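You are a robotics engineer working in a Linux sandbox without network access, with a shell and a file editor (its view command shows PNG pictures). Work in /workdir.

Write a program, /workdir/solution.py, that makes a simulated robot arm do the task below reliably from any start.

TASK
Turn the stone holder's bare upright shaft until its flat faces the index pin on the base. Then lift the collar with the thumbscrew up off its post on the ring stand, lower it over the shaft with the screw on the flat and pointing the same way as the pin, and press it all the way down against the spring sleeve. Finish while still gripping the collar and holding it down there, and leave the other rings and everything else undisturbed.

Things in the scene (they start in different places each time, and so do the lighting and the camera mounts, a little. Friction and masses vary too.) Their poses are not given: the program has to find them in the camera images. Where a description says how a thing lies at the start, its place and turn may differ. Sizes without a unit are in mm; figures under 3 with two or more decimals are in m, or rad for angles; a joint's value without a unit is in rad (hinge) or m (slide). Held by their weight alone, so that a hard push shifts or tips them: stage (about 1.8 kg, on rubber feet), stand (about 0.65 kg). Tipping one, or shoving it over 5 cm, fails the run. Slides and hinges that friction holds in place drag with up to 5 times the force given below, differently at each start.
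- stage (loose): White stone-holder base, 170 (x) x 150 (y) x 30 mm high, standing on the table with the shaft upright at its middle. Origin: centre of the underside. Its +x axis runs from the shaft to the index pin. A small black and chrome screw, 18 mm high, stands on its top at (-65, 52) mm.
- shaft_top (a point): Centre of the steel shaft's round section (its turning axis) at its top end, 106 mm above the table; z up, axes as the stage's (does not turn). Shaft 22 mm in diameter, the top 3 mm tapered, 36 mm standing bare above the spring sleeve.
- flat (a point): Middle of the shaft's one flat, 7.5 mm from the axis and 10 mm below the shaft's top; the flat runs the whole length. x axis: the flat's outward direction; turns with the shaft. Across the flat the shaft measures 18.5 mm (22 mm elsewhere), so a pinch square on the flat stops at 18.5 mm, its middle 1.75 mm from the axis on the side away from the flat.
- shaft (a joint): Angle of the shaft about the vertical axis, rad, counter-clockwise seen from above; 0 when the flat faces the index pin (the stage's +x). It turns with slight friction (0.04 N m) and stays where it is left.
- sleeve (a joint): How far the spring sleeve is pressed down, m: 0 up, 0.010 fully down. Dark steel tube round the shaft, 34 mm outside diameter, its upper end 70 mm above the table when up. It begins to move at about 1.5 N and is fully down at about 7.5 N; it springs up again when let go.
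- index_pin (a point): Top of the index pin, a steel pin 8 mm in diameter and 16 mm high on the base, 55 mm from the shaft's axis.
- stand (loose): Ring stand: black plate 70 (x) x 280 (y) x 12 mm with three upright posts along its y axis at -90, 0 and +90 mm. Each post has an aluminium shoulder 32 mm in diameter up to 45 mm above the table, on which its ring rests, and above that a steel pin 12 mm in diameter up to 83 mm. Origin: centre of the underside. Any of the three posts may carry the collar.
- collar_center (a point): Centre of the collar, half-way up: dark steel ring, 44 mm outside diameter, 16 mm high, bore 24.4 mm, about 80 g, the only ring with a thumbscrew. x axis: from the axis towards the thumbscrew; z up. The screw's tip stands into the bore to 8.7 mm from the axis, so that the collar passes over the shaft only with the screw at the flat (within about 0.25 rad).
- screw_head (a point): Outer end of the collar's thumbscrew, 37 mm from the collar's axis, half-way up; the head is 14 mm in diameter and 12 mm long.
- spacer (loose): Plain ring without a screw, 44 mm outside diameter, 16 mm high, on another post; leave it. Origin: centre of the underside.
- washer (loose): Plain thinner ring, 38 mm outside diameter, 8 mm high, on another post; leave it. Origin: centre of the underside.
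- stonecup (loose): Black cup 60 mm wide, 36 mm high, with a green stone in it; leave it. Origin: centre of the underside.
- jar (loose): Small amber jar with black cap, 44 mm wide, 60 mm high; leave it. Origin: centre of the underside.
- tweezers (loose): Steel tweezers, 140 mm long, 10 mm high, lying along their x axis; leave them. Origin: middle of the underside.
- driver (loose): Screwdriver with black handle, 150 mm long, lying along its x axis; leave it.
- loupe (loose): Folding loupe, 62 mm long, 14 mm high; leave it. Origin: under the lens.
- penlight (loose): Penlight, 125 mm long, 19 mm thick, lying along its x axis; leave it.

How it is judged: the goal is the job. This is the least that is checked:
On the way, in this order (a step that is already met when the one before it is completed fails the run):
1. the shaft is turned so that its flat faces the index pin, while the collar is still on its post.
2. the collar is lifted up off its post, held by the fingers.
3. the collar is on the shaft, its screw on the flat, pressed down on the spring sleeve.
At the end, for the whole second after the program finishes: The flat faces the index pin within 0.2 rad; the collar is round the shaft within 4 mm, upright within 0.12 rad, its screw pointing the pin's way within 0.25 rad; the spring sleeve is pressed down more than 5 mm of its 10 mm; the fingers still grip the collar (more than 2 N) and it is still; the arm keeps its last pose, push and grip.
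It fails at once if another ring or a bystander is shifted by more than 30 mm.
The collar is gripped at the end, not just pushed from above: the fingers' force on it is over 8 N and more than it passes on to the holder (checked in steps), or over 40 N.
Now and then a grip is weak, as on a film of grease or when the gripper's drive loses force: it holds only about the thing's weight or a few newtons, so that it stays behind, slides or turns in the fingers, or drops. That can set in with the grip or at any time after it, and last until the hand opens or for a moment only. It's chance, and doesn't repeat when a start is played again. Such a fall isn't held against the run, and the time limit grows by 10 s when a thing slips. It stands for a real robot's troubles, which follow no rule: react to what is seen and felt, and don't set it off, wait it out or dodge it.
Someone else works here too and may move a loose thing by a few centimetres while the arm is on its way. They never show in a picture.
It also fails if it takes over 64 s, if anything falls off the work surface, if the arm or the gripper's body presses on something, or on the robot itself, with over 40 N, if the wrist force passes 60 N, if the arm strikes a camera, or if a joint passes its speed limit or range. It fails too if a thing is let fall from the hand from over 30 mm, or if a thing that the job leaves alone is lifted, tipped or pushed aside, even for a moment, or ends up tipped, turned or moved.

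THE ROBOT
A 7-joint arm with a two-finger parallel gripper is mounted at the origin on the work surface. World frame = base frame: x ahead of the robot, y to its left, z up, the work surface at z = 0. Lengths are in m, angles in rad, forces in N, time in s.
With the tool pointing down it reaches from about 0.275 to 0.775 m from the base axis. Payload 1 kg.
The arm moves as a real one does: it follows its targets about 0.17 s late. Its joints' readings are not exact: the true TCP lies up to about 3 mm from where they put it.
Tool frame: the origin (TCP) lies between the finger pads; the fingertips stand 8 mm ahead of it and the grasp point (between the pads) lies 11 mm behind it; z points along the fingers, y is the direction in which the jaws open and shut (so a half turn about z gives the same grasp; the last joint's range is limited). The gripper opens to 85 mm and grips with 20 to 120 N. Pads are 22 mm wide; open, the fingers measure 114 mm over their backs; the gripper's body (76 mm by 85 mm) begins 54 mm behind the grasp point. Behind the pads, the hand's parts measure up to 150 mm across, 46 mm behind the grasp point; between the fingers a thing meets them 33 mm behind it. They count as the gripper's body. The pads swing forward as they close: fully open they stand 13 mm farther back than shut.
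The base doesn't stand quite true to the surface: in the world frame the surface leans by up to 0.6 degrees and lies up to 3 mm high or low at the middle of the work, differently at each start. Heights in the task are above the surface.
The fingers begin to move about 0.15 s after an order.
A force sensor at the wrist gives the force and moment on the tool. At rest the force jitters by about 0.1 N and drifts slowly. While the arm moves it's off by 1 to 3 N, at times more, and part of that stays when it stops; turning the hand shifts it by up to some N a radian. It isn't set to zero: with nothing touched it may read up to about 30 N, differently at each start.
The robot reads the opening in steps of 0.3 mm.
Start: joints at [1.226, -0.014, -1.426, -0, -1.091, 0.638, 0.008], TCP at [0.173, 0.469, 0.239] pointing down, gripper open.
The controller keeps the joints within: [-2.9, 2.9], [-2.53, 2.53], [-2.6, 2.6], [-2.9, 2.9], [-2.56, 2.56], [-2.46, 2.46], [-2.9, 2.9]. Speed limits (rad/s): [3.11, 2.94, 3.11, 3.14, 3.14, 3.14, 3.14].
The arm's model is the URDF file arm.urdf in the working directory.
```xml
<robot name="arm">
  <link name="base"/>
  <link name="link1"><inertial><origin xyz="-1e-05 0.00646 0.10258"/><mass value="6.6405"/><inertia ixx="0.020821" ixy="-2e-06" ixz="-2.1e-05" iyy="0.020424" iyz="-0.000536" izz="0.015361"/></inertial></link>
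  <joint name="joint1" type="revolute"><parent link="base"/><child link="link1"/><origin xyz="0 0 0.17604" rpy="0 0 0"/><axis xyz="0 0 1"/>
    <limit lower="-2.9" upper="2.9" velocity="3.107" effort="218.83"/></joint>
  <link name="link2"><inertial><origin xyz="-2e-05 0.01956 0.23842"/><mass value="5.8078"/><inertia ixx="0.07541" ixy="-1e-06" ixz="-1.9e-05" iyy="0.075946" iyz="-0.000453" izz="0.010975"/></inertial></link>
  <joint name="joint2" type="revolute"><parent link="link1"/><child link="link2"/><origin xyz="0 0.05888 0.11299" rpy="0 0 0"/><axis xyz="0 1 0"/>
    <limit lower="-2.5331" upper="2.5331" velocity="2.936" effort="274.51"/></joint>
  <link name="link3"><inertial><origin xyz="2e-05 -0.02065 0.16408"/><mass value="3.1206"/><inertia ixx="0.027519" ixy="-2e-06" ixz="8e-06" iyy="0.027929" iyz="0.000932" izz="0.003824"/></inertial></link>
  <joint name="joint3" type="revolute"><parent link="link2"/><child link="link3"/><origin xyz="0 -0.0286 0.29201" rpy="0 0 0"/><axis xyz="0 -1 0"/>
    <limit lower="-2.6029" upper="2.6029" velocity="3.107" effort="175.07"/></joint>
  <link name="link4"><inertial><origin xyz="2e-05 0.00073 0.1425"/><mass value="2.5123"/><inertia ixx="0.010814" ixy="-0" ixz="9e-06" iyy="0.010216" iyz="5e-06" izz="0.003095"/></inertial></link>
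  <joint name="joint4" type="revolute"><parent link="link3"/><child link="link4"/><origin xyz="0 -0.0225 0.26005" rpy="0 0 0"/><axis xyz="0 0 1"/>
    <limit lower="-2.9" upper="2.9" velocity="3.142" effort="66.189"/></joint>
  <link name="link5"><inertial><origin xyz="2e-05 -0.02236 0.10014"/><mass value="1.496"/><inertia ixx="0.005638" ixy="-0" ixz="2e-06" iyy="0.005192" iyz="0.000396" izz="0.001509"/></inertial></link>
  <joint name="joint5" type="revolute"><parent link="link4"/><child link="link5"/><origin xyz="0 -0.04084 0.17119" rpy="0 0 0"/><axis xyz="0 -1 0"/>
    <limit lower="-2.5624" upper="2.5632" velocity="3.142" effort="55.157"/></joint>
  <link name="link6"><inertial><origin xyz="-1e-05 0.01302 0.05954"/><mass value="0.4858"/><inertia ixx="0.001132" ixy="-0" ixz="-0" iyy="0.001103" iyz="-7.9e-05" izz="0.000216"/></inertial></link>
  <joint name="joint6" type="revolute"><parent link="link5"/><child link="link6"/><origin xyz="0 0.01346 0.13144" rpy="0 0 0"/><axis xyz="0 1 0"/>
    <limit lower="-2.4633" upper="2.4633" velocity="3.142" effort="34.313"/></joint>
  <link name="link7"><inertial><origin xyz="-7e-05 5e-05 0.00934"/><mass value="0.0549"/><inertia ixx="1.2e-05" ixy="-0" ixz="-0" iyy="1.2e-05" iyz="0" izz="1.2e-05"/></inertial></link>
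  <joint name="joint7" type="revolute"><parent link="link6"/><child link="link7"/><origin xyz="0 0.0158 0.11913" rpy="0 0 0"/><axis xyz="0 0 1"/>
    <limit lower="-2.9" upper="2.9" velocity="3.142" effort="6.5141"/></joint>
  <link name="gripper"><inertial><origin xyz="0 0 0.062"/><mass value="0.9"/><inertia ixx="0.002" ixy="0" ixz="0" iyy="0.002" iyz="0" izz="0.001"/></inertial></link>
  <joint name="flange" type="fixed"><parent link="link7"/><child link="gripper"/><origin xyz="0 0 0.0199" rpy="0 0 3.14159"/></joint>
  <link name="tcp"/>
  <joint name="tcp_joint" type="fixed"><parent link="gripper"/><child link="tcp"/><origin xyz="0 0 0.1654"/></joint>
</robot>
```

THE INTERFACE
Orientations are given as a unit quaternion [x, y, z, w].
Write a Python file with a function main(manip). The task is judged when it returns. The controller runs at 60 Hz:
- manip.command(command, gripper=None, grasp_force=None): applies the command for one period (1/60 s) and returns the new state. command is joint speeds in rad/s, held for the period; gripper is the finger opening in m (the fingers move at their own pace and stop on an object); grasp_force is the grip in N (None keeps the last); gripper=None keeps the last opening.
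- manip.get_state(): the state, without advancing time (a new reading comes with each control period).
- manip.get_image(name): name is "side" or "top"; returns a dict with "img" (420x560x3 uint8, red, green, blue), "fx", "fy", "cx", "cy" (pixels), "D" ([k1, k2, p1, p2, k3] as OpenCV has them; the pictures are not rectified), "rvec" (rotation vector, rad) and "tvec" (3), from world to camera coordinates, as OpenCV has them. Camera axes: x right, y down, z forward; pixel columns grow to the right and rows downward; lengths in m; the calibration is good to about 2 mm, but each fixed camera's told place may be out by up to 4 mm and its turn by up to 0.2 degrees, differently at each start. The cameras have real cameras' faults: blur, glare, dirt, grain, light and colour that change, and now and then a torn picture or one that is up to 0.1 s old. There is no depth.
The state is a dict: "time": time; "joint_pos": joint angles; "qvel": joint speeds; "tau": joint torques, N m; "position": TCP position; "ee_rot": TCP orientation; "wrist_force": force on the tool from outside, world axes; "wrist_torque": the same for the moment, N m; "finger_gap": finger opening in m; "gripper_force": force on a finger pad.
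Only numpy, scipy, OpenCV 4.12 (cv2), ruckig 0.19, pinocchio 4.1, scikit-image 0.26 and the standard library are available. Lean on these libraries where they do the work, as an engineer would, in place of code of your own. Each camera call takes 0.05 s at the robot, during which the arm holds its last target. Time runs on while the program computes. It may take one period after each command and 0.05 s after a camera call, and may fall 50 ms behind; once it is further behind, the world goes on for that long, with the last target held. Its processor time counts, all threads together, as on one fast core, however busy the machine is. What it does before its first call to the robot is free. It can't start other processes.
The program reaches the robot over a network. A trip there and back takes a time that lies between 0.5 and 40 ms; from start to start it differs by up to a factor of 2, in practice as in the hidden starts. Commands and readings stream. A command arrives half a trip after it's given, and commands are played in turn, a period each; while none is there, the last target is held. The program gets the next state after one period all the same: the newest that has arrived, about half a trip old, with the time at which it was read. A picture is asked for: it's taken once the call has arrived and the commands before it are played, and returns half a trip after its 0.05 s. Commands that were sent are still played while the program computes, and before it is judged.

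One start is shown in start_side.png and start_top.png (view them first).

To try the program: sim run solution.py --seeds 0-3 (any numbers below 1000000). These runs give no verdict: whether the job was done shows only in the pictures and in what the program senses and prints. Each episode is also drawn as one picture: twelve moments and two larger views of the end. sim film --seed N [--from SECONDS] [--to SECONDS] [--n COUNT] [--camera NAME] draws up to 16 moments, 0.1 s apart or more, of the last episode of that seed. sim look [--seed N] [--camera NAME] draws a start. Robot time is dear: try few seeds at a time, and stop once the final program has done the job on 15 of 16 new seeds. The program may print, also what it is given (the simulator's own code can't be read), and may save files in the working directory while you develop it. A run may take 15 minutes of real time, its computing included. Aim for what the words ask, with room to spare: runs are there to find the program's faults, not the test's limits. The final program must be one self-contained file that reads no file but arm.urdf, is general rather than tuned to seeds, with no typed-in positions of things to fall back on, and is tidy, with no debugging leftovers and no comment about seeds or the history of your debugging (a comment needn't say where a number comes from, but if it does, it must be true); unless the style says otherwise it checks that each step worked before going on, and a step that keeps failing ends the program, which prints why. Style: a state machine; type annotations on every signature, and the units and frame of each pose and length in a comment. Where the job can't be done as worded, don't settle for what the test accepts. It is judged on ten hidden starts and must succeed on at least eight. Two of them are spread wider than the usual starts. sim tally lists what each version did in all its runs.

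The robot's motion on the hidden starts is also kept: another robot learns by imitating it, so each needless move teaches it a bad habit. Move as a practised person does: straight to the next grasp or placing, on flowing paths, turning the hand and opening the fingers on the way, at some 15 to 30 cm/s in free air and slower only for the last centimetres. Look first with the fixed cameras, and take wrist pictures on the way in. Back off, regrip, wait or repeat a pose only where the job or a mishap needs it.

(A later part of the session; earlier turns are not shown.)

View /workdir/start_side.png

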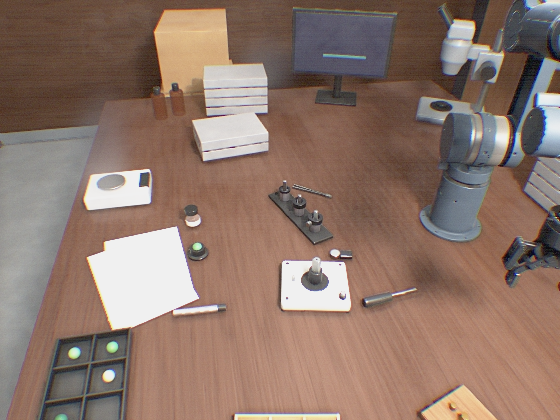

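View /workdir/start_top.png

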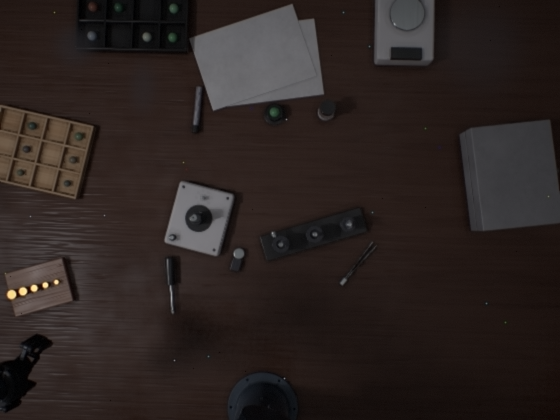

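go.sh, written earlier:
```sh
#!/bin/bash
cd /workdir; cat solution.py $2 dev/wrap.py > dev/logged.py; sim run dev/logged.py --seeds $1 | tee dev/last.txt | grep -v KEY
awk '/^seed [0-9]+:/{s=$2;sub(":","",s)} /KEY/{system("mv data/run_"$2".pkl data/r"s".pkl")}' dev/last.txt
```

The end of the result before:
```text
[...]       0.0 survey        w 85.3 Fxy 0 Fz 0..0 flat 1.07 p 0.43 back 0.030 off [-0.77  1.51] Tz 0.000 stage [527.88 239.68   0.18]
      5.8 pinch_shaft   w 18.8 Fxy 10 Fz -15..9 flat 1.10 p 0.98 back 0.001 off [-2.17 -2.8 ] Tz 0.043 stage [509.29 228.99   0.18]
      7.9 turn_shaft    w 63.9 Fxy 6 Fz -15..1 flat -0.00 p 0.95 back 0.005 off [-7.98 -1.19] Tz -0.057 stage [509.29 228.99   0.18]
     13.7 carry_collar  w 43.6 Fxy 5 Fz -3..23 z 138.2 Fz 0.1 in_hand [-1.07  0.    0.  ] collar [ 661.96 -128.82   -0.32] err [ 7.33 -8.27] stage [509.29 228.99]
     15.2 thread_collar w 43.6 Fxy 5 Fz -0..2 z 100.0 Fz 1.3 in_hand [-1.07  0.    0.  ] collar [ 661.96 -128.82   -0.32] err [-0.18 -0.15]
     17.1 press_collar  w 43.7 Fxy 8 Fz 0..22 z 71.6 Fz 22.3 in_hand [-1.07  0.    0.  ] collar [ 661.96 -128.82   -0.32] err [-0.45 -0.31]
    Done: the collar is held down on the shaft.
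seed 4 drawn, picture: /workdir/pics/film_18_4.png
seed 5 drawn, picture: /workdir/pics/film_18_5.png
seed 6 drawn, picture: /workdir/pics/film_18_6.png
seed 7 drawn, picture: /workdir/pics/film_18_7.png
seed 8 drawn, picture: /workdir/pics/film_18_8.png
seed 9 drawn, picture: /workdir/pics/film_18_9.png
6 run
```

```bash
cd /workdir; cat > dev/ed.py <<'E'
s=open('solution.py').read()
def rep(a,b):
    global s
    assert s.count(a)==1,(s.count(a),a)
    s=s.replace(a,b)
def between(a,b,new):
    global s
    i=s.index(a);j=s.index(b,i);s=s[:i]+new+s[j:]
def save(): open('solution.py','w').write(s)
E
PYTHONPATH=dev python - <<'E'
from ed import *
rep("GRASP_RISE = 0.010","GRASP_RISE = 0.009");rep("seat - 0.007,","seat - 0.009,")
rep("SHAFT_GRIP, COLLAR_GRIP = 25.0, 60.0  # N","LIGHT_GRIP, FIRM_GRIP = 25.0, 60.0  # N")
rep("robot.opening, robot.grip = 0.054, COLLAR_GRIP","robot.opening, robot.grip = 0.054, LIGHT_GRIP")
rep("> 0.7 * COLLAR_GRIP","> 0.7 * LIGHT_GRIP");rep("0.75 * COLLAR_GRIP","0.75 * FIRM_GRIP")
rep('''        if robot.move(lift, NEAR_SPEED, 0.015, lost) and''','''        # Tightening swings the pads forward, so it waits until the hand is on its way up.
        robot.move(lift, NEAR_SPEED, CLEAR_Z - robot.target[2] - 0.012)
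        robot.grip = FIRM_GRIP
        if robot.move(lift, NEAR_SPEED, 0.015, lost) and''')
rep('''        goal = np.array([*robot.target[:2], seat -''','''        robot.grip = FIRM_GRIP
        goal = np.array([*robot.target[:2], seat -''')
import ed; ed.s=ed.s.replace("SHAFT_GRIP","LIGHT_GRIP");save()
E
mk(){ cat > dev/f_$1.py <<E

_step = Robot.step; _F = dict(n=0, armed=False)
def step(self, target):
    if _F['armed'] and _F['n'] < $3 and (_F['n'] or ($2)):
        _F['n'] += 1; o = self.opening; self.opening = 0.047; _step(self, target); self.opening = o
    else: _step(self, target)
Robot.step = step
_g = Job.grasp_collar
def g(self):
    r = _g(self); _F['armed'] = True; _F['j'] = self; return r
Job.grasp_collar = g
E
}
mk drop "np.linalg.norm(self.position[:2]-_F['j'].axis)<0.26" 6
mk stage "np.linalg.norm(self.position[:2]-_F['j'].axis)<0.13" 6
mk post "self.position[2]>0.058" 6
mk press "self.position[2]<0.088 and np.linalg.norm(self.position[:2]-_F['j'].axis)<0.02" 50
cat > dev/f_off.py <<'E'

_g = Job.grasp_collar; _n=[]
def g(self):
    r = _g(self)
    if not _n: self.in_hand[:2] += 0.0055*heading(self.collar[0]*1e4); print('injected', heading(self.collar[0]*1e4)*5.5)
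    _n.append(1); return r
Job.grasp_collar = g
E
dev/go.sh 10 dev/f_drop.py; dev/go.sh 11 dev/f_post.py; dev/go.sh 12 dev/f_press.py; dev/go.sh 13-14 dev/f_off.py
```

```text
seed 10: ran (25.92 s, 0.79 s of it while the program computed)
  peaks (forces smoothed over 0.04 s; joint_speed as a share of its limit): {'wrist_N': 22.24, 'joint_speed': 0.37}
  printed:
      0.0 survey        w 85.3 Fxy 0 Fz 0..0 flat 1.06 p 0.40 back 0.010 off [-0.73  0.93] Tz 0.000 stage [616.02 162.68  -0.25]
      5.2 pinch_shaft   w 18.9 Fxy 10 Fz -0..17 flat 1.01 p 0.94 back 0.001 off [-0.89  0.77] Tz -0.040 stage [616.02 162.68  -0.25]
      7.4 turn_shaft    w 63.9 Fxy 15 Fz -1..22 flat -0.01 p 0.92 back 0.000 off [-1.46  1.26] Tz -0.093 stage [616.02 162.68  -0.25]
    The collar slipped out of the fingers.
     13.1 carry_collar  w 38.7 Fxy 2 Fz -2..17 z 140.3 Fz -0.1 in_hand [-0.89  0.    0.  ] collar [ 490.98 -272.41    0.08] err [ -48.53 -167.29] stage [616.02 162.68]
     14.7 find_collar   w 63.9 Fxy 3 Fz -1..2 z 180.1 Fz -0.7 in_hand [-0.89  0.    0.  ] collar [540.45   4.86  -0.1 ] err [-285.29 -134.86] cz 0.0
     20.9 carry_collar  w 44.1 Fxy 3 Fz -3..15 z 139.8 Fz 0.3 in_hand [-1.04  0.    0.  ] collar [540.45   4.86  -0.1 ] err [-4.57 -9.05] stage [616.02 162.68]
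     22.4 thread_collar w 44.1 Fxy 1 Fz -0..1 z 98.7 Fz 1.0 in_hand [-1.04  0.    0.  ] collar [540.45   4.86  -0.1 ] err [0.55 0.18]
     24.6 press_collar  w 44.6 Fxy 4 Fz 0..17 z 64.8 Fz 17.2 in_hand [-1.04  0.    0.  ] collar [540.45   4.86  -0.1 ] err [0.77 0.24]
    Done: the collar is held down on the shaft.
seed 10 drawn, picture: /workdir/pics/film_19_10.png
1 run
seed 11: ran (20.33 s, 0.57 s of it while the program computed)
  peaks (forces smoothed over 0.04 s; joint_speed as a share of its limit): {'wrist_N': 20.1, 'joint_speed': 0.36}
  printed:
      0.0 survey        w 85.3 Fxy 0 Fz 0..0 flat 0.48 p 0.44 back 0.034 off [ 4.19 -0.05] Tz 0.000 stage [478.98 165.6   -0.33]
      4.7 pinch_shaft   w 19.1 Fxy 8 Fz -1..11 flat 0.56 p 0.94 back 0.006 off [ 4.26 -0.03] Tz 0.122 stage [478.98 165.6   -0.33]
      6.5 turn_shaft    w 63.9 Fxy 12 Fz -2..17 flat 0.01 p 0.92 back 0.002 off [3.99 1.03] Tz 0.033 stage [478.98 165.6   -0.33]
    The collar slipped out of the fingers.
      9.9 carry_collar  w 38.7 Fxy 2 Fz -3..19 z 100.9 Fz -0.1 in_hand [-0.74  0.    0.  ] collar [445.88 -76.21   0.51] err [ -31.24 -242.06] stage [478.98 165.6 ]
     10.9 find_collar   w 63.9 Fxy 2 Fz -2..0 z 179.8 Fz -1.0 in_hand [-0.74  0.    0.  ] collar [448.29 -75.94   0.47] err [-156.51 -220.35] cz 0.045
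     15.8 carry_collar  w 43.6 Fxy 3 Fz -2..21 z 139.8 Fz -0.0 in_hand [-0.91  0.    0.  ] collar [448.29 -75.94   0.47] err [-2.16 -8.26] stage [478.98 165.6 ]
     17.3 thread_collar w 43.6 Fxy 1 Fz -1..0 z 99.3 Fz -0.5 in_hand [-0.91  0.    0.  ] collar [448.29 -75.94   0.47] err [0.66 0.15]
     19.0 press_collar  w 43.7 Fxy 4 Fz -1..20 z 70.1 Fz 19.8 in_hand [-0.91  0.    0.  ] collar [448.29 -75.94   0.47] err [1.09 0.29]
    Done: the collar is held down on the shaft.
seed 11 drawn, picture: /workdir/pics/film_20_11.png
1 run
seed 12: ran (25.36 s, 0.95 s of it while the program computed)
  peaks (forces smoothed over 0.04 s; joint_speed as a share of its limit): {'wrist_N': 24.07, 'joint_speed': 0.37}
  printed:
      0.0 survey        w 85.3 Fxy 0 Fz 0..0 flat 0.64 p 0.38 back 0.033 off [-0.31  0.24] Tz 0.000 stage [440.35 334.16  -0.23]
      4.5 pinch_shaft   w 19.4 Fxy 14 Fz -17..15 flat 0.54 p 0.66 back 0.003 off [-4.6  -1.67] Tz -0.014 stage [440.35 334.16  -0.23]
      5.9 turn_shaft    w 19.5 Fxy 5 Fz -17..-2 flat 0.02 p 0.65 back 0.000 off [-2.2  -5.91] Tz 0.100 stage [439.84 332.38  -0.25]
      7.5 pinch_shaft   w 19.9 Fxy 14 Fz -9..7 flat 0.20 p 0.99 back 0.000 off [-3.31 -3.3 ] Tz 0.133 stage [439.84 332.38  -0.25]
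      9.1 turn_shaft    w 63.9 Fxy 5 Fz -7..0 flat -0.01 p 0.89 back 0.000 off [-3.28 -3.37] Tz 0.041 stage [441.33 331.42  -0.25]
     15.4 carry_collar  w 44.1 Fxy 6 Fz -2..31 z 138.8 Fz 0.2 in_hand [-0.95  0.   -0.  ] collar [632.51 -96.    -0.43] err [  6.46 -10.69] stage [441.33 331.42]
    The collar did not go over the shaft.
     17.2 thread_collar w 44.1 Fxy 7 Fz -0..25 z 120.1 Fz 0.3 in_hand [ 0.37 -2.47 -0.  ] collar [632.51 -96.    -0.43] err [ 0.24 -2.41]
     18.5 thread_collar w 44.1 Fxy 6 Fz 0..5 z 98.9 Fz 1.3 in_hand [ 0.37 -2.47 -0.  ] collar [632.51 -96.    -0.43] err [-0.2   0.67]
    The collar is not held firmly down.
     21.0 press_collar  w 44.7 Fxy 4 Fz 1..8 z 59.7 Fz 7.7 in_hand [ 0.37 -2.47 -0.  ] collar [632.51 -96.    -0.43] err [-0.28  0.53]
     24.0 press_collar  w 44.0 Fxy 3 Fz 0..21 z 69.7 Fz 20.9 in_hand [ 0.92  0.   -0.  ] collar [441.33 331.42  -0.25] err [1.89 3.55]
    Done: the collar is held down on the shaft.
seed 12 drawn, picture: /workdir/pics/film_21_12.png
1 run
seed 13: ran (41.23 s, 1.18 s of it while the program computed)
  peaks (forces smoothed over 0.04 s; joint_speed as a share of its limit): {'wrist_N': 28.05, 'joint_speed': 0.32}; upsets: ['stage was moved 32 mm at 2.5 s']
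  printed:
      0.0 survey        w 85.3 Fxy 0 Fz 0..0 flat 0.56 p 0.56 back 0.009 off [-2.04 -0.63] Tz 0.000 stage [628.99 172.66  -0.17]
      6.2 pinch_shaft   w 18.6 Fxy 13 Fz -1..29 flat 0.59 p 1.00 back 0.001 off [-2.89 -0.98] Tz 0.076 stage [611.53 145.31  -0.17]
      8.0 turn_shaft    w 63.9 Fxy 14 Fz -1..28 flat -0.01 p 0.99 back 0.000 off [-3.33 -0.14] Tz -0.340 stage [611.53 145.31  -0.17]
    injected [-1.79 -5.2 ]
     14.1 carry_collar  w 43.9 Fxy 5 Fz -3..33 z 138.5 Fz 0.2 in_hand [-2.76 -5.2   0.  ] collar [ 567.81 -248.86   -0.23] err [-3.31 -8.33] stage [611.53 145.31]
    The collar did not go over the shaft.
     15.7 thread_collar w 43.9 Fxy 5 Fz -1..24 z 118.7 Fz -1.1 in_hand [-1.31 -2.81  0.  ] collar [ 567.81 -248.86   -0.23] err [0.54 1.57]
    The collar did not go over the shaft.
     17.2 thread_collar w 43.9 Fxy 10 Fz -2..9 z 119.8 Fz -0.1 in_hand [ 0.98 -4.43  0.  ] collar [ 567.81 -248.86   -0.23] err [ 1.74 -3.12]
    The collar did not go over the shaft.
     18.5 thread_collar w 43.9 Fxy 6 Fz -1..28 z 117.5 Fz 10.9 in_hand [ 0.89 -1.63  0.  ] collar [ 567.81 -248.86   -0.23] err [2.1  2.94]
     25.4 return_collar w 63.9 Fxy 3 Fz -2..4 z 180.8 Fz 0.6 in_hand [0. 0. 0.] collar [ 567.81 -248.86   -0.23] err [-304.39 -283.15]
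     25.4 survey        w 63.9 Fxy 0 Fz 0..0 flat -0.07 p 0.55 back 0.006 off [-2.08 -0.72] Tz 0.001 stage [611.65 145.93  -0.17]
     30.1 pinch_shaft   w 18.8 Fxy 13 Fz -1..27 flat -0.02 p 0.98 back 0.000 off [-3.08 -0.48] Tz 0.111 stage [611.65 145.93  -0.17]
     30.7 turn_shaft    w 63.9 Fxy 9 Fz -0..26 flat -0.02 p 0.98 back 0.000 off [-3.08 -0.48] Tz -0.005 stage [611.65 145.93  -0.17]
     36.8 carry_collar  w 43.9 Fxy 5 Fz -4..33 z 140.4 Fz 0.1 in_hand [-0.73  0.    0.  ] collar [ 566.93 -248.95    0.11] err [-2.81 -8.26] stage [611.65 145.93]
     38.3 thread_collar w 43.9 Fxy 1 Fz -1..1 z 99.0 Fz -0.1 in_hand [-0.73  0.    0.  ] collar [ 566.93 -248.95    0.11] err [0.44 0.1 ]
     39.9 press_collar  w 43.9 Fxy 7 Fz -1..19 z 71.6 Fz 18.5 in_hand [-0.73  0.    0.  ] collar [ 566.93 -248.95    0.11] err [0.44 0.1 ]
    Done: the collar is held down on the shaft.
seed 14: ran (39.43 s, 0.87 s of it while the program computed)
  peaks (forces smoothed over 0.04 s; joint_speed as a share of its limit): {'wrist_N': 29.51, 'joint_speed': 0.56}
  printed:
      0.0 survey        w 85.3 Fxy 0 Fz 0..0 flat 1.03 p 0.55 back 0.011 off [ 1.94 -0.99] Tz 0.000 stage [482.43 113.63   0.25]
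      4.9 pinch_shaft   w 18.8 Fxy 12 Fz -1..19 flat 1.08 p 0.98 back 0.001 off [ 1.5  -2.46] Tz 0.079 stage [482.43 113.63   0.25]
      7.1 turn_shaft    w 63.9 Fxy 10 Fz -1..20 flat 0.01 p 0.96 back 0.000 off [ 0.77 -2.28] Tz 0.142 stage [482.43 113.63   0.25]
    injected [-4.89  2.53]
     13.0 carry_collar  w 43.9 Fxy 3 Fz -3..18 z 138.2 Fz 0.3 in_hand [-5.7   2.53 -0.  ] collar [ 456.43 -261.07    0.02] err [-2.87 -6.68] stage [482.43 113.63]
    The collar did not go over the shaft.
     14.7 thread_collar w 43.9 Fxy 5 Fz -1..26 z 120.0 Fz -0.2 in_hand [-5.4  -0.26 -0.  ] collar [ 456.43 -261.07    0.02] err [ 0.03 -1.97]
    The collar did not go over the shaft.
     16.2 thread_collar w 43.9 Fxy 6 Fz -0..29 z 120.3 Fz -0.1 in_hand [-4.38 -2.87 -0.  ] collar [ 456.43 -261.07    0.02] err [ 0.61 -1.87]
    The collar did not go over the shaft.
     17.5 thread_collar w 43.9 Fxy 6 Fz -0..30 z 115.6 Fz 6.3 in_hand [-2.12 -4.52 -0.  ] collar [ 456.43 -261.07    0.02] err [ 3.47 -0.77]
     23.9 return_collar w 63.9 Fxy 3 Fz -2..2 z 180.3 Fz 1.4 in_hand [ 0.  0. -0.] collar [ 456.43 -261.07    0.02] err [-195.25 -280.4 ]
     23.9 survey        w 63.9 Fxy 0 Fz 0..0 flat -0.07 p 0.52 back 0.010 off [ 2.09 -0.95] Tz 0.002 stage [482.04 113.69   0.25]
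     28.3 pinch_shaft   w 18.8 Fxy 12 Fz -1..26 flat -0.01 p 0.98 back 0.001 off [ 1.16 -1.13] Tz 0.085 stage [482.04 113.69   0.25]
     28.9 turn_shaft    w 63.9 Fxy 8 Fz -1..26 flat -0.01 p 0.98 back 0.001 off [ 1.16 -1.13] Tz 0.003 stage [482.04 113.69   0.25]
     34.8 carry_collar  w 43.9 Fxy 3 Fz -2..16 z 138.1 Fz -0.1 in_hand [-1.07  0.   -0.  ] collar [ 456.83 -260.84   -0.16] err [-2.76 -7.48] stage [482.04 113.69]
     36.3 thread_collar w 43.9 Fxy 7 Fz -1..3 z 99.2 Fz 1.2 in_hand [-1.07  0.   -0.  ] collar [ 456.83 -260.84   -0.16] err [-0.58 -0.19]
     38.1 press_collar  w 44.0 Fxy 7 Fz -0..22 z 69.5 Fz 21.7 in_hand [-1.07  0.   -0.  ] collar [ 456.83 -260.84   -0.16] err [ 0.05 -2.42]
    Done: the collar is held down on the shaft.
seed 13 drawn, picture: /workdir/pics/film_23_13.png
seed 14 drawn, picture: /workdir/pics/film_23_14.png
2 run
```

```bash
cd /workdir; python dev/pl.py 14 thread 4 | sed -n 5,66p; python dev/pl.py 13 thread 4 | sed -n 10,44p;  python dev/pl.py 10 press 7; python dev/pl.py 12 pinch 4 | sed -n 5,22p; cat > dev/v5.py <<'E'
from common import *
from solution import *
ims=[]
for s in sys.argv[1:]:
    L,P=pickle.load(open(f'data/r{s}.pkl','rb'))
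    ims+=[cv2.resize([p for p in P if p[0]=='find_collar' and p[1]==c][-1][2]['img'][110:370,100:440,::-1],None,fx=2.2,fy=2.2,interpolation=cv2.INTER_CUBIC) for c in('top','side')]
sheet(ims,2)
E
python dev/v5.py 10 11
```

View /workdir/z.png

```text
thread 13.32 c [  0.    0.  123.9] 0.25 p [  0.9  -0.6 133.9] F [-0.8 -1.7  0.3] T [-0.07  0.01 -0.01] g 41.9 60.8
thread 13.39 c [  0.    0.  121.6] 0.25 p [  2.2  -0.1 131.9] F [-0.1 -1.4  0.5] T [-0.06 -0.04 -0.01] g 41.9 60.8
thread 13.46 c [  0.    0.  119.7] 0.25 p [  2.1   0.  128.7] F [ 0.1 -2.   0.3] T [-0.07 -0.01 -0.  ] g 41.9 60.8
thread 13.53 c [  0.    0.  118.1] 0.25 p [  1.2  -0.  125. ] F [-0.4 -1.7  0.2] T [-0.07  0.01 -0.01] g 41.9 60.8
thread 13.59 c [  0.    0.  116.6] 0.25 p [  0.5  -0.  122. ] F [-0.  -1.5 -0.2] T [-0.06  0.   -0.  ] g 41.9 60.8
thread 13.66 c [  0.    0.  115.1] 0.25 p [  0.3   0.  119.8] F [-0.2 -1.3  0.1] T [-0.06  0.   -0.  ] g 41.9 60.8
thread 13.72 c [  0.    0.  113.7] 0.25 p [  0.4   0.1 118.2] F [-0.1 -1.9  0.2] T [-0.06  0.   -0.01] g 41.9 60.8
thread 13.79 c [  0.    0.  112.2] 0.25 p [  0.5   0.1 116.8] F [-0.  -1.1  0. ] T [-0.07 -0.01 -0.  ] g 41.9 60.8
thread 13.86 c [  0.    0.  110.7] 0.25 p [  0.8   0.2 115.4] F [-0.5 -1.9  9.8] T [-0.07  0.17 -0.  ] g 41.9 61.9
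thread 13.93 c [  0.   0. 110.] 0.25 p [  1.    0.3 115. ] F [-2.4 -1.9 18.7] T [-0.14  0.65 -0.  ] g 41.9 62.8
thread 13.99 c [  0.   0. 110.] 0.25 p [  1.2   0.4 114.8] F [-3.6 -2.1 22.3] T [-0.18  0.92  0.  ] g 41.9 63.2
thread 14.06 c [  0.   0. 110.] 0.25 p [  1.3   0.3 114.6] F [-4.1 -2.2 25.5] T [-0.19  1.07  0.02] g 41.9 63.5
thread 14.12 c [  0.    0.  110.8] 0.25 p [  1.3   0.3 114.5] F [-4.5 -2.3 26.2] T [-0.2   1.15  0.02] g 41.9 63.6
thread 14.19 c [  0.    0.  114.1] 0.25 p [  1.3   0.4 114.5] F [-4.6 -2.3 26.2] T [-0.2   1.16  0.01] g 41.9 63.6
thread 14.26 c [  0.   0. 119.] 0.25 p [  1.3   0.4 114.5] F [-4.5 -2.4 26.3] T [-0.21  1.16  0.  ] g 41.9 63.6
thread 14.32 c [  0.   0. 123.] 0.25 p [  1.3   0.4 114.5] F [-4.2 -2.3 25.8] T [-0.21  1.12  0.02] g 41.9 63.6
thread 14.39 c [  0.    0.  124.4] 0.25 p [  1.    0.3 115. ] F [-1.4 -1.8 13.3] T [-0.15  0.43 -0.  ] g 41.9 62.3
thread 14.46 c [ -0.    0.  124.4] 0.25 p [  0.5   0.2 115.9] F [-0.3 -1.3 -0.1] T [-0.06 -0.01 -0.  ] g 41.9 60.9
thread 14.53 c [ -0.3   0.7 124.4] 0.25 p [ -0.6  -0.1 116.5] F [-0.5 -1.4 -0.6] T [-0.07 -0.   -0.01] g 41.9 60.9
thread 14.59 c [ -0.8   2.2 124.4] 0.25 p [ -1.2  -0.1 117.9] F [-0.5 -1.8 -0.7] T [-0.08 -0.   -0.  ] g 41.9 60.9
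thread 14.66 c [ -1.    2.6 124.4] 0.25 p [ -1.    0.7 120. ] F [-0.1 -1.8 -0.1] T [-0.07 -0.01 -0.01] g 41.9 60.9
thread 14.80 c [ -1.    2.6 123.4] 0.25 p [ -0.6   2.5 123.2] F [-0.3 -1.3 -0.4] T [-0.07 -0.02  0.01] g 41.9 60.9
thread 14.87 c [ -1.    2.6 121.2] 0.25 p [ -0.5   2.7 123.8] F [-0.  -1.5  0. ] T [-0.06 -0.   -0.01] g 41.9 60.9
thread 14.93 c [ -1.    2.6 119.3] 0.25 p [ -0.5   2.8 123.8] F [-0.2 -1.5  0. ] T [-0.07 -0.01 -0.01] g 41.9 60.9
thread 15.00 c [ -1.    2.6 117.8] 0.25 p [ -0.5   2.8 123.9] F [-0.1 -1.5 -0.1] T [-0.07 -0.01 -0.01] g 41.9 60.9
thread 15.07 c [ -1.    2.6 116.3] 0.25 p [ -0.3   2.8 123.8] F [-0.1 -1.7  0.1] T [-0.07  0.01 -0.01] g 41.9 60.9
thread 15.13 c [ -1.    2.6 114.9] 0.25 p [  0.4   3.  123.4] F [ 0.2 -1.6  0.2] T [-0.07 -0.   -0.02] g 41.9 60.9
thread 15.20 c [ -1.    2.6 113.4] 0.25 p [  0.7   3.1 122.1] F [-0.3 -1.4  0.3] T [-0.07 -0.01 -0.  ] g 41.9 60.9
thread 15.27 c [ -1.    2.6 111.9] 0.25 p [  0.5   3.1 120.2] F [-0.1 -1.3  0.3] T [-0.06  0.   -0.01] g 41.9 60.9
thread 15.33 c [ -1.    2.6 110.5] 0.25 p [  0.1   3.  117.8] F [ 0.4 -1.1 -0. ] T [-0.06  0.01 -0.01] g 41.9 60.9
thread 15.40 c [ -1.    2.6 109. ] 0.25 p [ -0.1   2.9 115.4] F [ 0.6 -1.2  9.2] T [-0.04 -0.13  0.  ] g 41.9 61.9
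thread 15.47 c [ -1.    2.6 108.3] 0.25 p [  0.4   3.  114.5] F [-2.7 -1.9 25.5] T [-0.25  0.74 -0.01] g 41.9 63.4
thread 15.53 c [ -1.    2.6 108.3] 0.25 p [  0.5   3.1 114.3] F [-3.6 -2.  27.3] T [-0.29  0.97 -0.01] g 41.9 63.7
thread 15.60 c [ -1.    2.6 108.3] 0.25 p [  0.6   3.1 114.3] F [-4.8 -2.3 28. ] T [-0.34  1.17 -0.02] g 41.9 63.7
thread 15.67 c [ -1.    2.6 109. ] 0.25 p [  0.7   3.1 114.2] F [-5.1 -2.4 28.5] T [-0.36  1.23 -0.02] g 41.9 63.8
thread 15.73 c [ -1.    2.6 112.4] 0.25 p [  0.6   3.1 114.2] F [-5.1 -2.4 28.6] T [-0.37  1.24 -0.01] g 41.9 63.8
thread 15.80 c [ -1.    2.6 117.6] 0.25 p [  0.7   3.1 114.2] F [-5.  -2.4 28.6] T [-0.37  1.24 -0.01] g 41.9 63.8
thread 15.87 c [ -1.    2.6 122.2] 0.25 p [  0.6   3.1 114.2] F [-4.6 -2.3 28.3] T [-0.35  1.16 -0.01] g 41.9 63.8
thread 15.93 c [ -1.    2.6 124.2] 0.25 p [  0.3   3.  114.8] F [-1.7 -1.7 15.7] T [-0.17  0.41 -0.02] g 41.9 62.6
thread 16.00 c [ -1.    2.6 124.4] 0.25 p [ -0.3   2.9 115.8] F [-0.4 -1.2 -0.2] T [-0.06 -0.03 -0.  ] g 41.9 60.9
thread 16.07 c [ -1.3   3.  124.4] 0.25 p [ -1.5   2.6 116.7] F [-0.5 -1.3 -0.1] T [-0.07 -0.   -0.01] g 41.9 60.9
thread 16.13 c [ -2.2   4.4 124.4] 0.25 p [ -2.1   2.4 118.3] F [-0.4 -1.6 -0. ] T [-0.07  0.   -0.  ] g 41.9 60.9
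thread 16.20 c [ -2.6   4.9 124.4] 0.25 p [ -2.    3.  120.3] F [ 0.2 -1.3 -0.1] T [-0.07 -0.02 -0.01] g 41.9 60.9
thread 16.33 c [ -2.6   4.9 123.4] 0.25 p [ -2.1   4.6 123.3] F [-0.1 -1.5 -0. ] T [-0.06 -0.    0.  ] g 41.9 60.9
thread 16.40 c [ -2.6   4.9 121.2] 0.25 p [ -2.1   5.  123.8] F [ 0.  -1.6 -0.1] T [-0.06 -0.01 -0.01] g 41.9 60.9
thread 16.47 c [ -2.6   4.9 119.3] 0.25 p [ -2.1   5.1 123.9] F [ 0.1 -1.6 -0.1] T [-0.06 -0.01 -0.01] g 41.9 60.9
thread 16.53 c [ -2.6   4.9 117.8] 0.25 p [ -2.1   5.  123.8] F [-0.  -1.6 -0.1] T [-0.06 -0.01 -0.01] g 41.9 60.9
thread 16.60 c [ -2.6   4.9 116.3] 0.25 p [ -1.9   5.1 123.9] F [-0.2 -1.3 -0.2] T [-0.07  0.02 -0.  ] g 41.9 60.9
thread 16.67 c [ -2.6   4.9 114.9] 0.25 p [ -1.2   5.3 123.4] F [ 0.1 -1.4 -0. ] T [-0.06 -0.01 -0.01] g 41.9 60.9
thread 16.73 c [ -2.6   4.9 113.4] 0.25 p [ -0.9   5.4 122.1] F [ 0.1 -1.4  0.3] T [-0.06 -0.01 -0.01] g 41.9 60.9
thread 16.80 c [ -2.6   4.9 111.9] 0.25 p [ -1.1   5.3 120.2] F [-0.4 -1.2  0.4] T [-0.07 -0.01 -0.  ] g 41.9 60.9
thread 16.87 c [ -2.6   4.9 110.5] 0.25 p [ -1.5   5.2 117.7] F [-0.2 -1.9  0.4] T [-0.07  0.   -0.01] g 41.9 60.9
thread 16.93 c [ -2.6   4.9 109. ] 0.25 p [ -1.7   5.2 115.3] F [ 0.9 -1.4 11.1] T [-0.13 -0.11 -0.01] g 41.9 62.1
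thread 17.00 c [ -2.6   4.9 108.3] 0.25 p [ -1.2   5.3 114.5] F [-2.8 -2.1 26.6] T [-0.44  0.74 -0.03] g 41.9 63.6
thread 17.07 c [ -2.6   4.9 108.3] 0.25 p [ -1.1   5.3 114.4] F [-4.  -2.1 28.3] T [-0.51  0.96 -0.03] g 41.9 63.8
thread 17.13 c [ -2.6   4.9 108.3] 0.25 p [ -1.1   5.3 114.4] F [-4.8 -2.8 29.2] T [-0.6   1.13 -0.04] g 41.9 63.9
thread 17.20 c [ -2.6   4.9 109. ] 0.25 p [ -1.    5.3 114.3] F [-5.  -2.8 30.2] T [-0.65  1.2  -0.04] g 41.9 64.0
thread 17.27 c [ -2.6   4.9 112.4] 0.25 p [ -1.    5.4 114.3] F [-5.1 -2.7 30.3] T [-0.65  1.21 -0.04] g 41.9 64.0
thread 17.33 c [ -2.6   4.9 117.6] 0.25 p [ -1.    5.3 114.3] F [-5.1 -2.7 30.1] T [-0.64  1.2  -0.04] g 41.9 64.0
thread 17.40 c [ -2.6   4.9 122.2] 0.25 p [ -1.    5.4 114.3] F [-4.6 -2.6 29.8] T [-0.62  1.13 -0.03] g 41.9 64.0
thread 17.47 c [ -2.6   4.9 124.2] 0.25 p [ -1.4   5.3 114.9] F [-1.5 -1.6 15.4] T [-0.28  0.4  -0.02] g 41.9 62.5
thread 34.88 c [ -5.1   2.5 135. ] 0.25 p [ -6.4  -0.2 137.5] F [ 0.2  0.6 -0.1] T [-0.02 -0.02 -0.01] g 41.9 60.8
thread 14.77 c [  0.    0.  115.1] -0.17 p [  0.3  -0.2 120.1] F [ 0.2 -0.7 -0.4] T [-0.07  0.01  0.  ] g 41.9 60.9
thread 14.83 c [  0.    0.  113.7] -0.17 p [  0.3  -0.2 118.3] F [-0.2 -1.  -0.2] T [-0.07 -0.01  0.  ] g 41.9 60.9
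thread 14.90 c [  0.    0.  112.2] -0.17 p [  0.6  -0.1 117.4] F [-1.8 -2.2 14.1] T [-0.53  0.41 -0.02] g 41.9 62.5
thread 14.97 c [  0.    0.  111.8] -0.17 p [  0.7  -0.  117.3] F [-2.8 -2.5 16. ] T [-0.59  0.66 -0.02] g 41.9 62.6
thread 15.03 c [  0.    0.  111.8] -0.17 p [  1.2   0.1 117.2] F [-3.7 -2.2 20.7] T [-0.61  0.86 -0.03] g 41.9 63.1
thread 15.10 c [  0.    0.  111.9] -0.17 p [  1.4   0.1 117.1] F [-4.5 -2.4 23.1] T [-0.7   0.98 -0.04] g 41.9 63.3
thread 15.17 c [  0.    0.  113.2] -0.17 p [  1.5   0.1 117.1] F [-4.7 -2.6 23.9] T [-0.73  1.05 -0.03] g 41.9 63.4
thread 15.23 c [  0.   0. 117.] -0.17 p [  1.4   0.1 117.1] F [-4.6 -2.6 23.7] T [-0.72  1.06 -0.04] g 41.9 63.4
thread 15.30 c [  0.    0.  121.6] -0.17 p [  1.4   0.1 117.1] F [-4.6 -2.4 23.8] T [-0.73  1.05 -0.04] g 41.9 63.4
thread 15.37 c [  0.    0.  124.6] -0.17 p [  1.4   0.1 117.1] F [-4.1 -2.3 23.6] T [-0.71  0.98 -0.03] g 41.9 63.4
thread 15.43 c [  0.    0.  125.2] -0.17 p [  1.2   0.1 117.5] F [-1.8 -0.8 11.2] T [-0.27  0.45 -0.03] g 41.9 62.1
thread 15.50 c [ -0.1  -0.2 125.2] -0.17 p [  1.    0.  117.9] F [ 0.2 -0.4 -0.2] T [-0.07 -0.03 -0.01] g 41.9 61.0
thread 15.57 c [ -1.2  -1.4 125.2] -0.17 p [  0.   -0.2 118.1] F [-0.3 -1.  -0.6] T [-0.07 -0.   -0.01] g 41.9 60.9
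thread 15.63 c [ -1.8  -2.1 125.2] -0.17 p [ -1.1  -0.5 118.5] F [ 0.1 -1.  -1.2] T [-0.07 -0.   -0.  ] g 41.9 60.9
thread 15.78 c [ -1.8  -2.1 124.7] -0.17 p [ -1.4  -0.6 122.5] F [ 0.6 -0.7 -0.6] T [-0.08 -0.02 -0.01] g 41.9 60.9
thread 15.85 c [ -1.8  -2.1 122.3] -0.17 p [ -1.3  -0.6 124.1] F [ 0.2 -0.6 -0.4] T [-0.06  0.   -0.01] g 41.9 60.9
thread 15.92 c [ -1.8  -2.1 120.3] -0.17 p [ -1.1  -0.5 124.9] F [ 0.2 -0.5 -0.4] T [-0.06 -0.01 -0.01] g 41.9 60.9
thread 15.98 c [ -1.8  -2.1 118.6] -0.17 p [ -1.1  -0.5 124.9] F [ 0.1 -0.6 -0.7] T [-0.07 -0.01  0.  ] g 41.9 60.9
thread 16.05 c [ -1.8  -2.1 117.1] -0.17 p [ -1.1  -0.5 124.7] F [ 0.1 -0.4 -0.1] T [-0.06 -0.01  0.  ] g 41.9 60.9
thread 16.12 c [ -1.8  -2.1 115.7] -0.17 p [ -0.9  -0.8 123.5] F [ 0.4 -0.6  0.1] T [-0.07 -0.02  0.  ] g 41.9 60.9
thread 16.18 c [ -1.8  -2.1 114.2] -0.17 p [ -1.5  -1.3 121.8] F [ 0.3 -0.7 -0.6] T [-0.07 -0.01 -0.  ] g 41.9 60.9
thread 16.25 c [ -1.8  -2.1 112.7] -0.17 p [ -1.8  -1.7 120.3] F [-0.3 -0.9 -0.8] T [-0.07 -0.   -0.  ] g 41.9 60.9
thread 16.32 c [ -1.8  -2.1 111.3] -0.17 p [ -1.4  -1.8 119.1] F [ 0.  -0.6 -0.6] T [-0.07 -0.02  0.  ] g 41.9 60.9
thread 16.38 c [ -1.8  -2.1 109.8] -0.17 p [ -1.1  -1.9 117.6] F [-0.2 -0.6  2.4] T [-0.09  0.07 -0.01] g 41.9 61.2
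thread 16.45 c [ -1.8  -2.1 108.3] -0.17 p [ -1.4  -2.2 115.9] F [-2.1 -6.6  7.2] T [-1.43  0.51 -0.01] g 41.9 61.7
thread 16.52 c [ -1.8  -2.2 107.6] -0.17 p [ -2.2  -3.  113.9] F [-1.7 -8.1  0.2] T [-1.61  0.29 -0.01] g 41.9 61.1
thread 16.58 c [ -1.8  -2.2 107.6] -0.17 p [ -2.4  -3.4 111.6] F [-1.  -8.6  1. ] T [-1.54  0.25 -0.01] g 41.9 61.2
thread 16.65 c [ -1.8  -2.2 107.6] -0.17 p [ -2.5  -3.5 110. ] F [-0.4 -7.4  1.1] T [-1.43  0.16 -0.  ] g 41.9 61.2
thread 16.72 c [ -1.8  -2.2 108.4] -0.17 p [ -2.5  -3.4 109.4] F [-0.3 -7.6  1. ] T [-1.47  0.16  0.  ] g 41.9 61.2
thread 16.78 c [ -1.8  -2.2 111.8] -0.17 p [ -2.5  -3.4 109.4] F [-0.4 -7.7  0.8] T [-1.47  0.18 -0.  ] g 41.9 61.2
thread 16.85 c [ -1.8  -2.2 117.1] -0.17 p [ -2.5  -3.5 109.4] F [-0.5 -7.7  0.9] T [-1.48  0.18 -0.01] g 41.9 61.2
thread 16.92 c [ -1.8  -2.2 121.9] -0.17 p [ -2.5  -3.5 109.4] F [-0.2 -7.7  0.9] T [-1.46  0.15 -0.01] g 41.9 61.2
thread 16.98 c [ -1.8  -2.2 124.2] -0.17 p [ -2.8  -3.5 109.9] F [ 1.3 -6.6 -1.9] T [-1.16 -0.15 -0.  ] g 41.9 60.9
thread 17.05 c [ -1.8  -2.2 124.4] -0.17 p [ -3.   -3.6 111.7] F [ 1.3 -5.2 -2.3] T [-0.99 -0.17 -0.  ] g 41.9 60.9
thread 17.12 c [ -2.2  -1.8 124.4] -0.17 p [ -2.9  -3.5 114.2] F [ 0.4 -4.  -1.6] T [-0.68 -0.08 -0.01] g 41.9 61.0
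press_ 22.42 c [ 0.   0.  90.2] -0.25 p [ 0.6  0.2 98. ] F [-0.2 -0.1  0.6] T [-0.06  0.02 -0.01] g 43.5 20.2
press_ 22.53 c [ 0.   0.  86.4] -0.25 p [ 0.3  0.1 92.9] F [-0.2 -0.1  0.4] T [-0.07  0.03 -0.02] g 43.5 20.2
press_ 22.65 c [ 0.   0.  82.1] -0.25 p [ 0.4  0.1 88.6] F [-0.2 -0.4  0.6] T [-0.06  0.01 -0.02] g 43.5 20.2
press_ 22.77 c [ 0.   0.  78.9] -0.25 p [ 0.4  0.2 84.4] F [-0.1 -0.2  0.5] T [-0.06  0.02 -0.01] g 43.5 20.2
press_ 22.88 c [ 0.   0.  76.4] -0.25 p [ 0.4  0.1 80.8] F [-0.7 -0.1  0.5] T [-0.07  0.02 -0.02] g 43.5 20.2
press_ 23.00 c [ 0.   0.  74.5] -0.25 p [ 0.5  0.2 78.4] F [-0.8 -0.1  3.4] T [-0.1   0.1  -0.03] g 43.5 20.1
press_ 23.12 c [ 0.   0.  73.1] -0.25 p [ 0.8  0.2 76.6] F [-0.6 -0.8  3.6] T [-0.16  0.05 -0.02] g 43.5 20.2
press_ 23.23 c [ 0.   0.  71.8] -0.25 p [ 0.8  0.2 74.8] F [-0.6 -0.4  3.5] T [-0.09  0.01 -0.02] g 43.5 20.2
press_ 23.35 c [ 0.   0.  70.5] -0.25 p [ 0.7  0.3 73.2] F [-0.4 -0.5  3.5] T [-0.03  0.   -0.01] g 43.5 20.2
press_ 23.47 c [ 0.   0.  69.2] -0.25 p [ 0.7  0.3 71.9] F [-0.5  0.   4.2] T [ 0.01  0.01 -0.02] g 42.4 64.5
press_ 23.58 c [ 0.   0.  67.9] -0.25 p [ 0.7  0.3 70.7] F [-0.4  0.3  4.9] T [ 0.02  0.03 -0.02] g 42.4 64.6
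press_ 23.70 c [ 0.   0.  66.7] -0.25 p [ 0.7  0.2 69.4] F [-0.4  0.7  5.4] T [ 0.03  0.05 -0.03] g 42.4 64.6
press_ 23.82 c [ 0.   0.  65.4] -0.25 p [ 0.7  0.3 68.2] F [-0.7  0.5  6.1] T [ 0.06  0.06 -0.02] g 42.4 64.7
press_ 23.93 c [ 0.   0.  64.1] -0.25 p [ 0.7  0.3 66.9] F [-0.7  0.6  6.9] T [ 0.05  0.09 -0.02] g 42.4 64.8
press_ 24.05 c [ 0.   0.  62.8] -0.25 p [ 0.6  0.3 65.6] F [-1.1  0.2  7.8] T [ 0.07  0.14 -0.01] g 42.4 64.9
press_ 24.17 c [ 0.   0.  61.5] -0.25 p [ 0.7  0.2 64.8] F [-2.7 -0.2 17.1] T [-0.08  0.48 -0.02] g 42.4 65.9
press_ 24.28 c [ 0.   0.  62.3] -0.25 p [ 0.8  0.3 64.8] F [-3.7 -0.6 17.2] T [-0.15  0.66 -0.02] g 42.4 66.0
press_ 24.40 c [ 0.   0.  62.3] -0.25 p [ 0.8  0.3 64.8] F [-3.8 -0.6 17.2] T [-0.16  0.66 -0.02] g 42.4 66.0
press_ 24.52 c [ 0.   0.  62.3] -0.25 p [ 0.8  0.3 64.8] F [-3.8 -0.7 17.1] T [-0.17  0.67 -0.02] g 42.4 66.0
pinch_  3.48 c [ 0.  0. 88.] 1.99 p [ 0.6  0.5 89.3] F [-0.1  0.1  0.6] T [ 0. -0.  0.] g 36.0 0.0
pinch_  3.55 c [ 0.  0. 88.] 1.99 p [ 0.7  0.6 89.3] F [-0.2  0.4  0.5] T [-0. -0. -0.] g 35.5 0.0
pinch_  3.62 c [ 0.  0. 88.] 1.99 p [ 0.8  0.6 89.3] F [-0.   0.3  0.5] T [-0. -0. -0.] g 34.2 0.0
pinch_  3.68 c [ 0.  0. 88.] 1.99 p [ 0.7  0.6 89.2] F [0.3 0.2 0.6] T [ 0. -0. -0.] g 32.6 0.0
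pinch_  3.75 c [ 0.  0. 88.] 1.99 p [ 0.6  0.4 88.9] F [0.  0.3 0.4] T [-0.    0.   -0.01] g 31.3 0.0
pinch_  3.82 c [ 0.  0. 88.] 1.99 p [ 0.4  0.4 88.8] F [-0.   0.2  0.4] T [ 0.   -0.01 -0.01] g 29.7 0.0
pinch_  3.88 c [ 0.  0. 88.] 1.99 p [ 0.4  0.4 88.7] F [0.1 0.1 0.3] T [-0. -0.  0.] g 28.4 0.0
pinch_  3.95 c [ 0.  0. 88.] 1.99 p [ 0.2  0.2 88.8] F [-7.2 -2.4  5.7] T [-0.54  1.38 -0.01] g 26.8 3.9
pinch_  4.02 c [-1.8 -0.8 88. ] 1.99 p [-0.2 -0.  88.7] F [-12.7  -2.   12.4] T [-0.51  2.46 -0.04] g 25.4 6.3
pinch_  4.08 c [-3.6 -1.6 88. ] 1.99 p [-0.9 -0.5 88.3] F [-12.5  -1.3  12.9] T [-0.45  2.37 -0.04] g 23.8 6.0
pinch_  4.15 c [-3.6 -1.6 88. ] 1.99 p [-1.7 -1.3 86.9] F [-3.7 -0.8  3.7] T [-0.2   0.65 -0.  ] g 22.5 1.7
pinch_  4.22 c [-3.6 -1.6 88. ] 1.99 p [-2.3 -1.8 85.1] F [-2.4 -0.2  2.7] T [-0.12  0.43  0.  ] g 20.9 1.2
pinch_  4.28 c [-3.6 -1.6 88. ] 1.99 p [-2.9 -2.2 84.7] F [-3.7  0.4  3. ] T [0.03 0.63 0.  ] g 19.3 3.2
pinch_  4.35 c [-3.6 -1.6 88. ] 1.99 p [-3.  -2.3 84.9] F [ -1.6   2.6 -11.1] T [0.41 0.35 0.12] g 18.6 24.8
pinch_  4.42 c [-3.6 -1.6 87.2] 1.99 p [-3.  -2.3 85. ] F [  0.8   1.7 -14.4] T [ 0.26 -0.07  0.11] g 18.6 24.8
pinch_  4.48 c [-3.5 -1.7 86.4] 1.99 p [-3.4 -2.6 85. ] F [  0.4   0.3 -16.3] T [ 0.03 -0.04 -0.  ] g 18.6 24.9
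pinch_  6.58 c [-2.5 -6.8 88. ] 1.34 p [-2.5 -1.8 87.4] F [-0.4  0.3  0.3] T [-0.06  0.01 -0.02] g 33.9 0.0
pinch_  6.64 c [-2.5 -6.8 88. ] 1.34 p [-1.9 -2.6 88. ] F [0.3 0.2 1. ] T [-0.06 -0.   -0.02] g 33.9 0.0
```

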